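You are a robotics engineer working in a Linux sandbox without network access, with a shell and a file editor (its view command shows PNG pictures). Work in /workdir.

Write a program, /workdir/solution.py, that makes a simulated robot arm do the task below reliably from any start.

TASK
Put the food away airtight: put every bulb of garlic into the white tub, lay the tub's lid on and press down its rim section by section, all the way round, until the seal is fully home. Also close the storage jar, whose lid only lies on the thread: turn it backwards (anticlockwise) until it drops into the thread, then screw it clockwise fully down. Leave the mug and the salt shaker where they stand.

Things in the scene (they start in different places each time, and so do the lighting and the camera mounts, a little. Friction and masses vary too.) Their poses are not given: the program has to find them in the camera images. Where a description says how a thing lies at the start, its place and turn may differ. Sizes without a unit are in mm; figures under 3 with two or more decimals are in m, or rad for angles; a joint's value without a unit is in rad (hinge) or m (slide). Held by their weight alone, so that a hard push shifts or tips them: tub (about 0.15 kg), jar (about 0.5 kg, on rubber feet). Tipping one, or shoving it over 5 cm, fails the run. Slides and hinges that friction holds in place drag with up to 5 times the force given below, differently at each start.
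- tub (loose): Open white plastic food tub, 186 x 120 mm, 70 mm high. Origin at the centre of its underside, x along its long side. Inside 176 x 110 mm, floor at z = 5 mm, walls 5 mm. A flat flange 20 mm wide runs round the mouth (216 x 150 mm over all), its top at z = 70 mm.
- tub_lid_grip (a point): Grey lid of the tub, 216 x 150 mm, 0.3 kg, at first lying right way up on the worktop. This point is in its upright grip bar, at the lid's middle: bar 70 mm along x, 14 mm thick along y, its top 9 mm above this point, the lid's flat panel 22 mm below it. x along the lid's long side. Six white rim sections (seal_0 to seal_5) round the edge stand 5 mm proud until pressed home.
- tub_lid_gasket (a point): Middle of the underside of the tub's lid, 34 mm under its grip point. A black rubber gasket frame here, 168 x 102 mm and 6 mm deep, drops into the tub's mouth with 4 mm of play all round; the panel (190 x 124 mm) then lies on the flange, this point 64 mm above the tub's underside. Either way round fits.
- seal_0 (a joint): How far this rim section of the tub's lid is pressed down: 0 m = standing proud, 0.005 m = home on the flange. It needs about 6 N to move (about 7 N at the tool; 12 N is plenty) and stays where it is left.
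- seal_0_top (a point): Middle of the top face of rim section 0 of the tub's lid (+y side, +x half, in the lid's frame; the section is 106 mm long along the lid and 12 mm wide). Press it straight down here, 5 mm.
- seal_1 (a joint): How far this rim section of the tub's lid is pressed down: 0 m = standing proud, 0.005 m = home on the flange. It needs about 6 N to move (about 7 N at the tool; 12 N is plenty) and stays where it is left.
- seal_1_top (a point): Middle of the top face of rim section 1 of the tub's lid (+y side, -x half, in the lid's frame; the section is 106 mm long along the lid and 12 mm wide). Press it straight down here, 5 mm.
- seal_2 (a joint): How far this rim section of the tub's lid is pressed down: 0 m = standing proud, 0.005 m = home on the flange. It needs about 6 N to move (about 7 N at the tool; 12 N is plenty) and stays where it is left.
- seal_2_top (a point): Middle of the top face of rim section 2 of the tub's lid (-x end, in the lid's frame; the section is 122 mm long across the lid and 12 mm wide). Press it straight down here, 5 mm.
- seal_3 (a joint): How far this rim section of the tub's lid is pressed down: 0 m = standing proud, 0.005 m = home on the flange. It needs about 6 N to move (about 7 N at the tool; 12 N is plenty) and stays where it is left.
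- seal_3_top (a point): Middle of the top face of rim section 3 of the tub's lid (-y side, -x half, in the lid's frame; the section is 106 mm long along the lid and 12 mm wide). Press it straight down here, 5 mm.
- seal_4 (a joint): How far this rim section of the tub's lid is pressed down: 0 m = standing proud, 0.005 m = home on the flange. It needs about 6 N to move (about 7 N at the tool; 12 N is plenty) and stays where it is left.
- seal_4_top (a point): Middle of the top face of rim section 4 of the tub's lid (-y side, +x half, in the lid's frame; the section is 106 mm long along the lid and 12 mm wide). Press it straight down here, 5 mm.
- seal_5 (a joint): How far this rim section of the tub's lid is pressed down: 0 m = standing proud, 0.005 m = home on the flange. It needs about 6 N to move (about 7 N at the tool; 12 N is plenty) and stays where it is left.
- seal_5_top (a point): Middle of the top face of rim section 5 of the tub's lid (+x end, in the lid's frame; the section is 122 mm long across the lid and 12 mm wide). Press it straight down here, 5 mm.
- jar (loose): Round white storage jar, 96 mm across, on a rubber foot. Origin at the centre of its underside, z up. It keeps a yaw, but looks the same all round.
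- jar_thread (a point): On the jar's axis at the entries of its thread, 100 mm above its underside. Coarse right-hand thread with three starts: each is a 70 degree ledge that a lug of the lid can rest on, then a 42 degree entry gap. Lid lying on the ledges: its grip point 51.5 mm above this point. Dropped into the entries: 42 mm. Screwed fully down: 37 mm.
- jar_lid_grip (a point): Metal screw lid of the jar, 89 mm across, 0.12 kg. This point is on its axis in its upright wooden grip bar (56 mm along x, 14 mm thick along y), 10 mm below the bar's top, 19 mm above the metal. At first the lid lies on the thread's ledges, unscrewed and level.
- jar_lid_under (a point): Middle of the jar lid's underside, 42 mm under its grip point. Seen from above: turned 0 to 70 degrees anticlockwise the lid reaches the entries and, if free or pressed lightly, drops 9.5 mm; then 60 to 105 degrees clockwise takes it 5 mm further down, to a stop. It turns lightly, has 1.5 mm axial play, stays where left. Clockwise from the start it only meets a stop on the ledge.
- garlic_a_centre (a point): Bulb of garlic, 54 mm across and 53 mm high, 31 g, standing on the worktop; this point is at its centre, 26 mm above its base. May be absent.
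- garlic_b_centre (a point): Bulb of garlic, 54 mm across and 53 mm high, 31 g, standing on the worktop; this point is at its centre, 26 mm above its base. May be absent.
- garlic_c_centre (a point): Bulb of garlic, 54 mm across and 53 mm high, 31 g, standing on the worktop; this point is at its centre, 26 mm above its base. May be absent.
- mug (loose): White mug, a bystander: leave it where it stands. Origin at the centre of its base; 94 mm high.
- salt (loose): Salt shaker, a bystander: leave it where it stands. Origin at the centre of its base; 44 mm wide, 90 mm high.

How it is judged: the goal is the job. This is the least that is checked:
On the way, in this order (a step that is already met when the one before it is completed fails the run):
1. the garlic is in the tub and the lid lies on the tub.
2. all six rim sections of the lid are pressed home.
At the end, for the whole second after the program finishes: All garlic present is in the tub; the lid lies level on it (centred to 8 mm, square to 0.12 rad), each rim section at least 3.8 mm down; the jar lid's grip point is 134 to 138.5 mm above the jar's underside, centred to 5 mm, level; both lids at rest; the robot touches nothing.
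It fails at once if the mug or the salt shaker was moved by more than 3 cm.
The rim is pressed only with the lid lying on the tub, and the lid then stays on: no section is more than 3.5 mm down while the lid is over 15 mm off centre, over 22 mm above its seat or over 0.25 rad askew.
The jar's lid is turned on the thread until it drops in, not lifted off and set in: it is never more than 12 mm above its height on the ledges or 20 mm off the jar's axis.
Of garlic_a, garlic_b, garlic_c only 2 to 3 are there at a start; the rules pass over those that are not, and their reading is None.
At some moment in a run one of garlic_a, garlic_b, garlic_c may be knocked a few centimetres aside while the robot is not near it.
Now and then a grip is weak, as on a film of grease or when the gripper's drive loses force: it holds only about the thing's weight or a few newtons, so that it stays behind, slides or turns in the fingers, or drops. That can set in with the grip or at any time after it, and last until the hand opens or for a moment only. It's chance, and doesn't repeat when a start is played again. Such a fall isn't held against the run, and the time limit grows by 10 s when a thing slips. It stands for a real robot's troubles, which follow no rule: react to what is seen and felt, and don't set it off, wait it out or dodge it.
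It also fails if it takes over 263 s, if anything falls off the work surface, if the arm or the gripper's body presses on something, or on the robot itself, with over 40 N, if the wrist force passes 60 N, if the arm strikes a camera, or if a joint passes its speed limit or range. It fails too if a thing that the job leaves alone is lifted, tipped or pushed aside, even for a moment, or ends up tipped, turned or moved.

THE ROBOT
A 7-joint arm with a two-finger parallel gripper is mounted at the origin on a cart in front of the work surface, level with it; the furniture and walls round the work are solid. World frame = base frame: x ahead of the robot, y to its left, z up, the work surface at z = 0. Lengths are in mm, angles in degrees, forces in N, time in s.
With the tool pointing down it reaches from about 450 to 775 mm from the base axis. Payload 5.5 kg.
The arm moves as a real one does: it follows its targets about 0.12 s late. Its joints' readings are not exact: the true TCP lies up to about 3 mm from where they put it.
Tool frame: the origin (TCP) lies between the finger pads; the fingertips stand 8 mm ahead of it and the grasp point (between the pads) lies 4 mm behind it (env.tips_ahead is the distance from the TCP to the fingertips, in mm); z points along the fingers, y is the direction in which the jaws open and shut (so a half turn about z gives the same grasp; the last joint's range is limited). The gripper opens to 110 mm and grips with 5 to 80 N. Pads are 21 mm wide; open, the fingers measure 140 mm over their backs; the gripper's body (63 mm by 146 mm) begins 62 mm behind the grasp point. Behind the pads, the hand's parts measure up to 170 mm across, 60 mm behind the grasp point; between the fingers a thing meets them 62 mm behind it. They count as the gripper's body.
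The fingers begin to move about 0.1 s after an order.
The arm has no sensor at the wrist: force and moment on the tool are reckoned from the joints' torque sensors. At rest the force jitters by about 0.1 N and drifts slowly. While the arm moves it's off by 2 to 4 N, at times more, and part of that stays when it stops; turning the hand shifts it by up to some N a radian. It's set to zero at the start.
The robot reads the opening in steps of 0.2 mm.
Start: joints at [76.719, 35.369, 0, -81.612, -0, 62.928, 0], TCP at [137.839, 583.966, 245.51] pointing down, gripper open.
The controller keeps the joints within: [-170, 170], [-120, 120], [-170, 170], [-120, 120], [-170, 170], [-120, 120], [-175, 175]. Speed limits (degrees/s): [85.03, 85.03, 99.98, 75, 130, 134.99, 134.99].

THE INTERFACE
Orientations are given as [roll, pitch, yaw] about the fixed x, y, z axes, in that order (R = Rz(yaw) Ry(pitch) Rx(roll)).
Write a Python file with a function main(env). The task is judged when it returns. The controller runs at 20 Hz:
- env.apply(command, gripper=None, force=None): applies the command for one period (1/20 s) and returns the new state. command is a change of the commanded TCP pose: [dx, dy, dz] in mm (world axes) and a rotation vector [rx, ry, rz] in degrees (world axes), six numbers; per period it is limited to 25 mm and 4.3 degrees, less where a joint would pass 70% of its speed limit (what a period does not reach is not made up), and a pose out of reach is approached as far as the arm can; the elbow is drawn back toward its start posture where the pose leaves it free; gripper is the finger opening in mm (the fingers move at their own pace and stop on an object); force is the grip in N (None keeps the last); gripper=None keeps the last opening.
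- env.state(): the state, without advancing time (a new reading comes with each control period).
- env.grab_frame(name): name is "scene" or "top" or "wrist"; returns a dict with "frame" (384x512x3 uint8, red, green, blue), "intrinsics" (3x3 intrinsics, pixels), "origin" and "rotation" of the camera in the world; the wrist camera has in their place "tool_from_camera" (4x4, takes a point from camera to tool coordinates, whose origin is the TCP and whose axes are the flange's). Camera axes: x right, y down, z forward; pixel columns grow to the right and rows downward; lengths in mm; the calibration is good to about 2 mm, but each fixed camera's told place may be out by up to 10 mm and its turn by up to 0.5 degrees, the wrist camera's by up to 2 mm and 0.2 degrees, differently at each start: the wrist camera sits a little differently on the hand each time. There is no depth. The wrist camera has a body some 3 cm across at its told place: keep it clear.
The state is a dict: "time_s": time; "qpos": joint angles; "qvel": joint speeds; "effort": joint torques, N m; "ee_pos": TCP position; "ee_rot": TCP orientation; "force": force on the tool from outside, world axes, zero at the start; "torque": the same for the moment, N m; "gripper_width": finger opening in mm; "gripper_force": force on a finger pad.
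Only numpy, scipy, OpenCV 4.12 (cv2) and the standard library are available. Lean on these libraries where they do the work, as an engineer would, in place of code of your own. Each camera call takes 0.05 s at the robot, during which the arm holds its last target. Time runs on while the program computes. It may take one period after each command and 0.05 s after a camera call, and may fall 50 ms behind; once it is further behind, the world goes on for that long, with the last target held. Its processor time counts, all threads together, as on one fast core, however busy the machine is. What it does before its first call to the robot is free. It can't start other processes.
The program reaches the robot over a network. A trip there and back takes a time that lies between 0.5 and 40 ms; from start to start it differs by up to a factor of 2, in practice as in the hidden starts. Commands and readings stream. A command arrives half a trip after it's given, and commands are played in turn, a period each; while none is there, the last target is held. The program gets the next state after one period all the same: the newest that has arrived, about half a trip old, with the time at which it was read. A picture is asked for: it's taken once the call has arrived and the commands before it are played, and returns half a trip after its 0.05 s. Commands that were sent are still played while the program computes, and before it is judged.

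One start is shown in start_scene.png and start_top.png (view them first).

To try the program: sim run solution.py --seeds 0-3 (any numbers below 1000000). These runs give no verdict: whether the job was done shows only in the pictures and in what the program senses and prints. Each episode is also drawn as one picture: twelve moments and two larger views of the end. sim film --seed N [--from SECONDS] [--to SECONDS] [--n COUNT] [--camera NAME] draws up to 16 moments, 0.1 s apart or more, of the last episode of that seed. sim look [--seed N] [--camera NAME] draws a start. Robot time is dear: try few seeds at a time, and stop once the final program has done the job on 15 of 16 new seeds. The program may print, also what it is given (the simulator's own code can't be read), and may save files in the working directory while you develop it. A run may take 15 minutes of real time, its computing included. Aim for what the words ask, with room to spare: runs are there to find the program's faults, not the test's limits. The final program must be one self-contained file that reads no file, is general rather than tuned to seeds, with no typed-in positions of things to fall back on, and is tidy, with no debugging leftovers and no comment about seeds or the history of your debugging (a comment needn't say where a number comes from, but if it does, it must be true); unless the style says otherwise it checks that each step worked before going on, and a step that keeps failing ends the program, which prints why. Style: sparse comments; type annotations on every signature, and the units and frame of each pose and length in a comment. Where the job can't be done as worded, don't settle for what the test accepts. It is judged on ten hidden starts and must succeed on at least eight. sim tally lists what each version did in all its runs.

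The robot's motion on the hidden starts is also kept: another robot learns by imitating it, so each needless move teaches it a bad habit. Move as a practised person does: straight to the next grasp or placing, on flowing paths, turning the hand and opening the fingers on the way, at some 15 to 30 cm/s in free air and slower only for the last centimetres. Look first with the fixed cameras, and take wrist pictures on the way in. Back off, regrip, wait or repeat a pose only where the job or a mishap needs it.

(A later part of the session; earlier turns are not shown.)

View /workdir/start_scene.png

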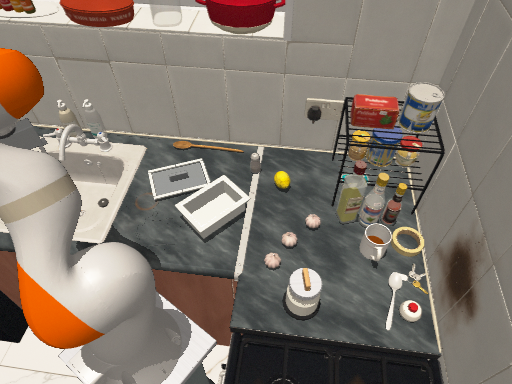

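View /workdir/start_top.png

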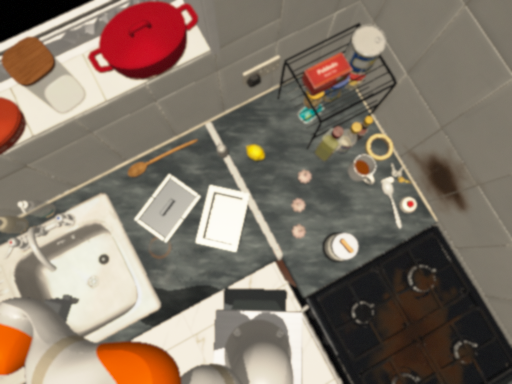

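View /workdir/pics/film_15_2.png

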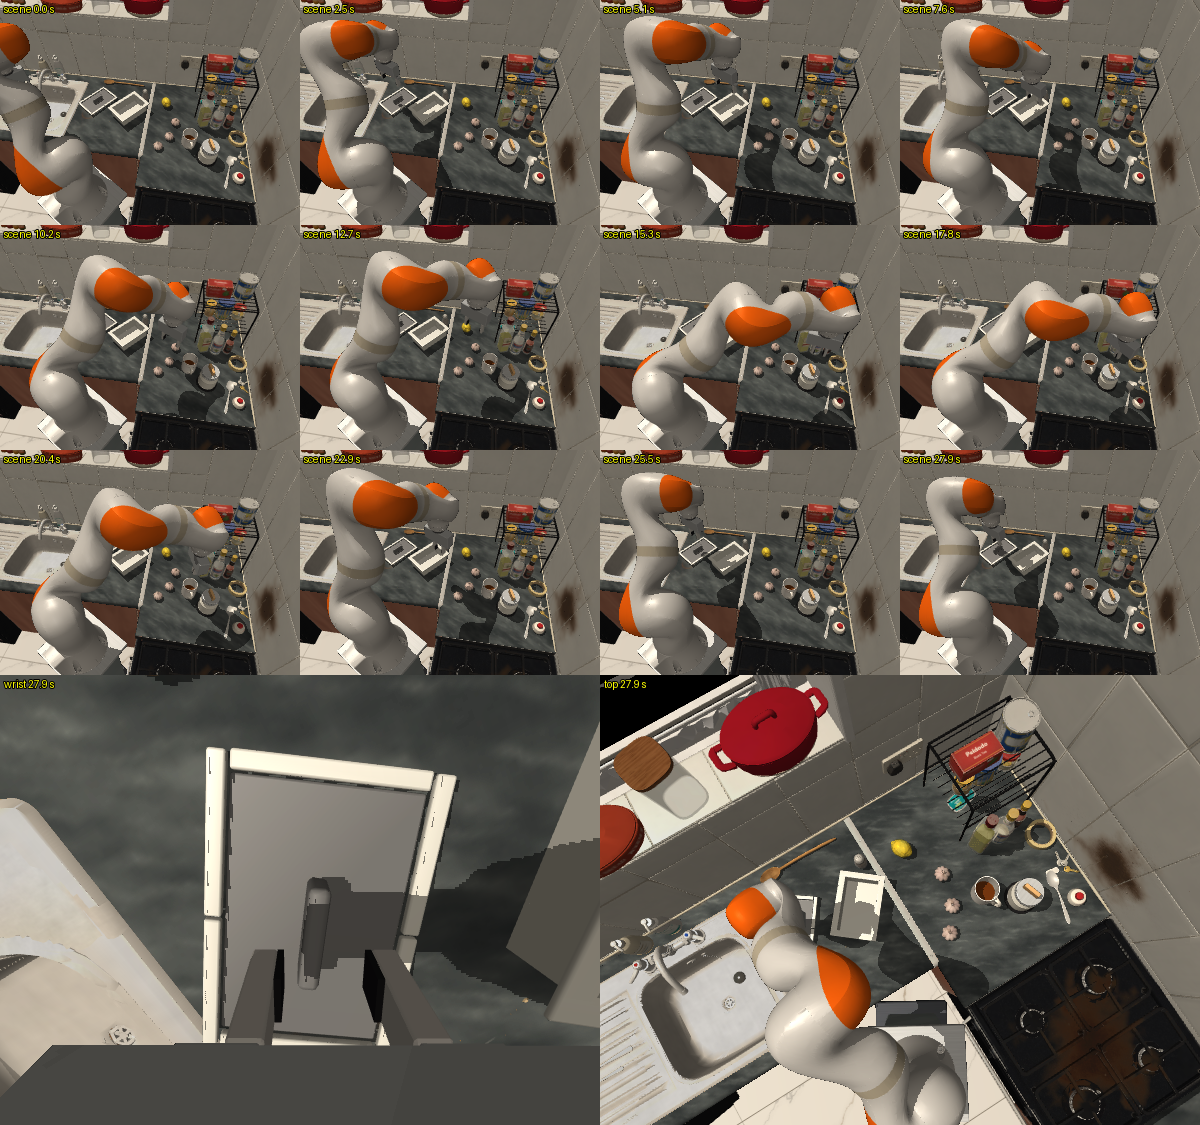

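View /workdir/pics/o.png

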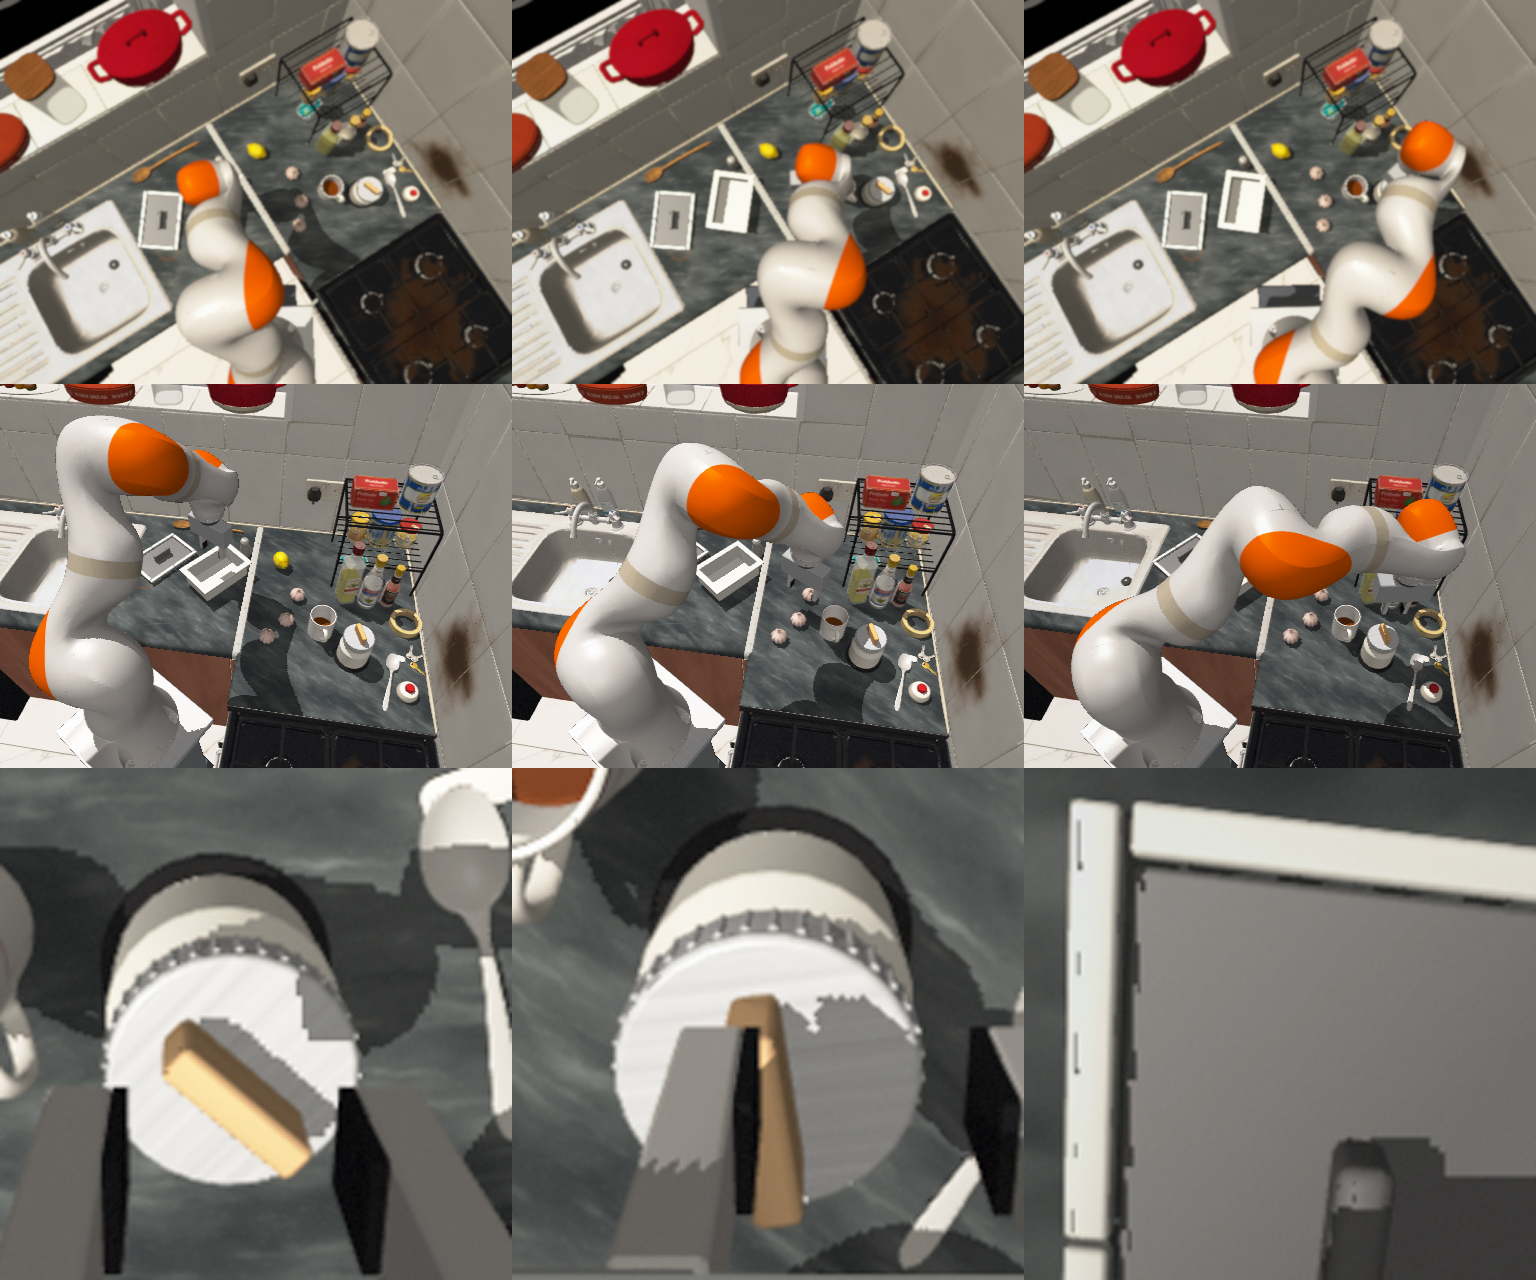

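```bash
cd /workdir; cat > v5.py <<'E'
import pickle,glob,cv2,numpy as np
fs=sorted(glob.glob('d/s*.pkl'))
D=[pickle.load(open(f,'rb')) for f in fs]
log,pics=pickle.load(open('ex1.pkl','rb'))
def ch(im,ref):
    L=np.log(cv2.GaussianBlur(im.astype('f4'),(0,0),0.7)+4)
    a=L[...,0]-L[...,1]-ref[0]; b=L[...,2]-L[...,1]-ref[1]
    return a,b
rows=[]
for i in (0,1,4,5,10,11):
    d=D[i];r=[]
    for n,sl in(('top',np.s_[110:280,190:440]),('scene',np.s_[160:330,190:440])):
        im=d[n]['frame'][sl]
        L=np.log(im.astype('f4')+4); ref=np.median(L[...,0]-L[...,1]),np.median(L[...,2]-L[...,1])
        print(i,n,np.round(ref,3),np.median(im.reshape(-1,3),0))
        a,b=ch(im,ref)
        g=lambda v:cv2.applyColorMap(np.clip(v,0,255).astype('u1'),cv2.COLORMAP_JET)
        r+=[im[...,::-1],g(a/0.4*255),g((-b+0.1)/0.4*255)]
    rows.append(np.hstack(r))
cv2.imwrite('pics/o.png',np.vstack(rows))
E
python3 v5.py
```

View /workdir/pics/o.png

```text
0 top [ 0.    -0.107] [91. 91. 80.]
0 scene [-0.01  -0.078] [95. 92. 84.]
1 top [-0.029 -0.052] [94. 97. 91.]
1 scene [-0.034 -0.019] [97. 97. 94.]
4 top [-0.02  -0.067] [90. 92. 84.]
4 scene [-0.031 -0.019] [96. 96. 93.]
5 top [-0.008 -0.083] [103. 103.  94.]
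5 scene [-0.016 -0.049] [97. 97. 92.]
10 top [ 0.009 -0.071] [98. 97. 89.]
10 scene [ 0.02  -0.061] [98. 94. 88.]
11 top [-0.022 -0.047] [86. 88. 82.]
11 scene [-0.022 -0.02 ] [80. 79. 76.]
```

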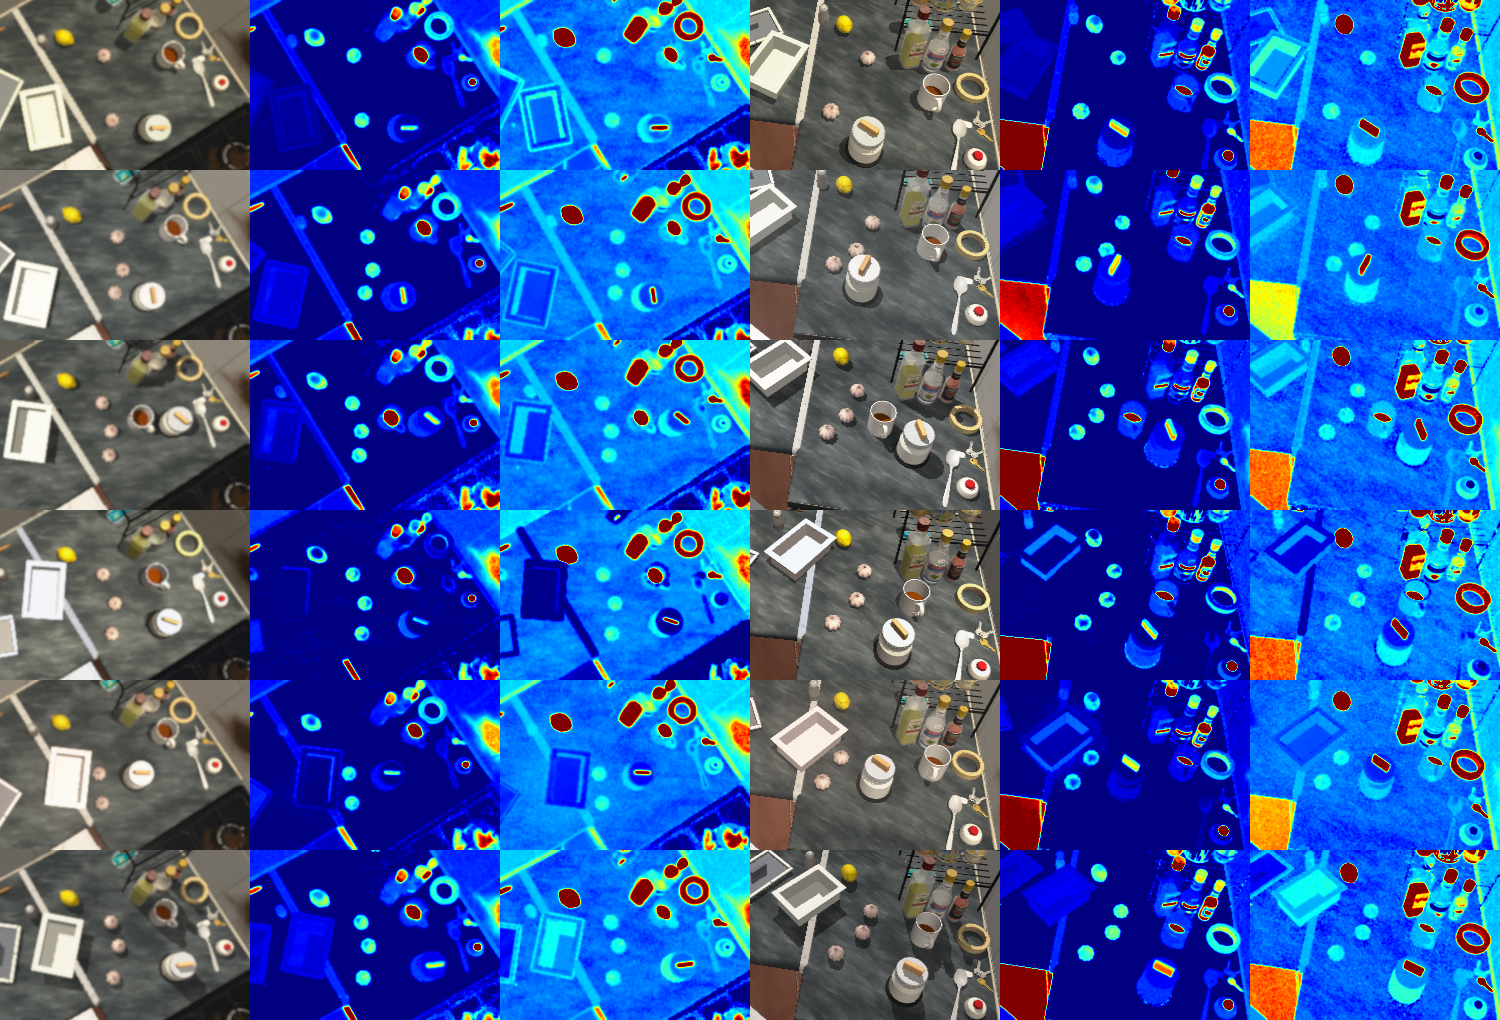

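```bash
cd /workdir; cat > v6.py <<'E'
import pickle,glob,cv2,numpy as np
fs=sorted(glob.glob('d/s*.pkl'))
D=[pickle.load(open(f,'rb')) for f in fs]
d=D[3]
a=cv2.resize(d['top']['frame'][10:200,250:440,::-1],None,fx=4,fy=4,interpolation=cv2.INTER_CUBIC)
b=cv2.resize(d['scene']['frame'][70:260,270:460,::-1],None,fx=4,fy=4,interpolation=cv2.INTER_CUBIC)
cv2.imwrite('pics/o.png',np.hstack([a,b]))
E
python3 v6.py
```

View /workdir/pics/o.png

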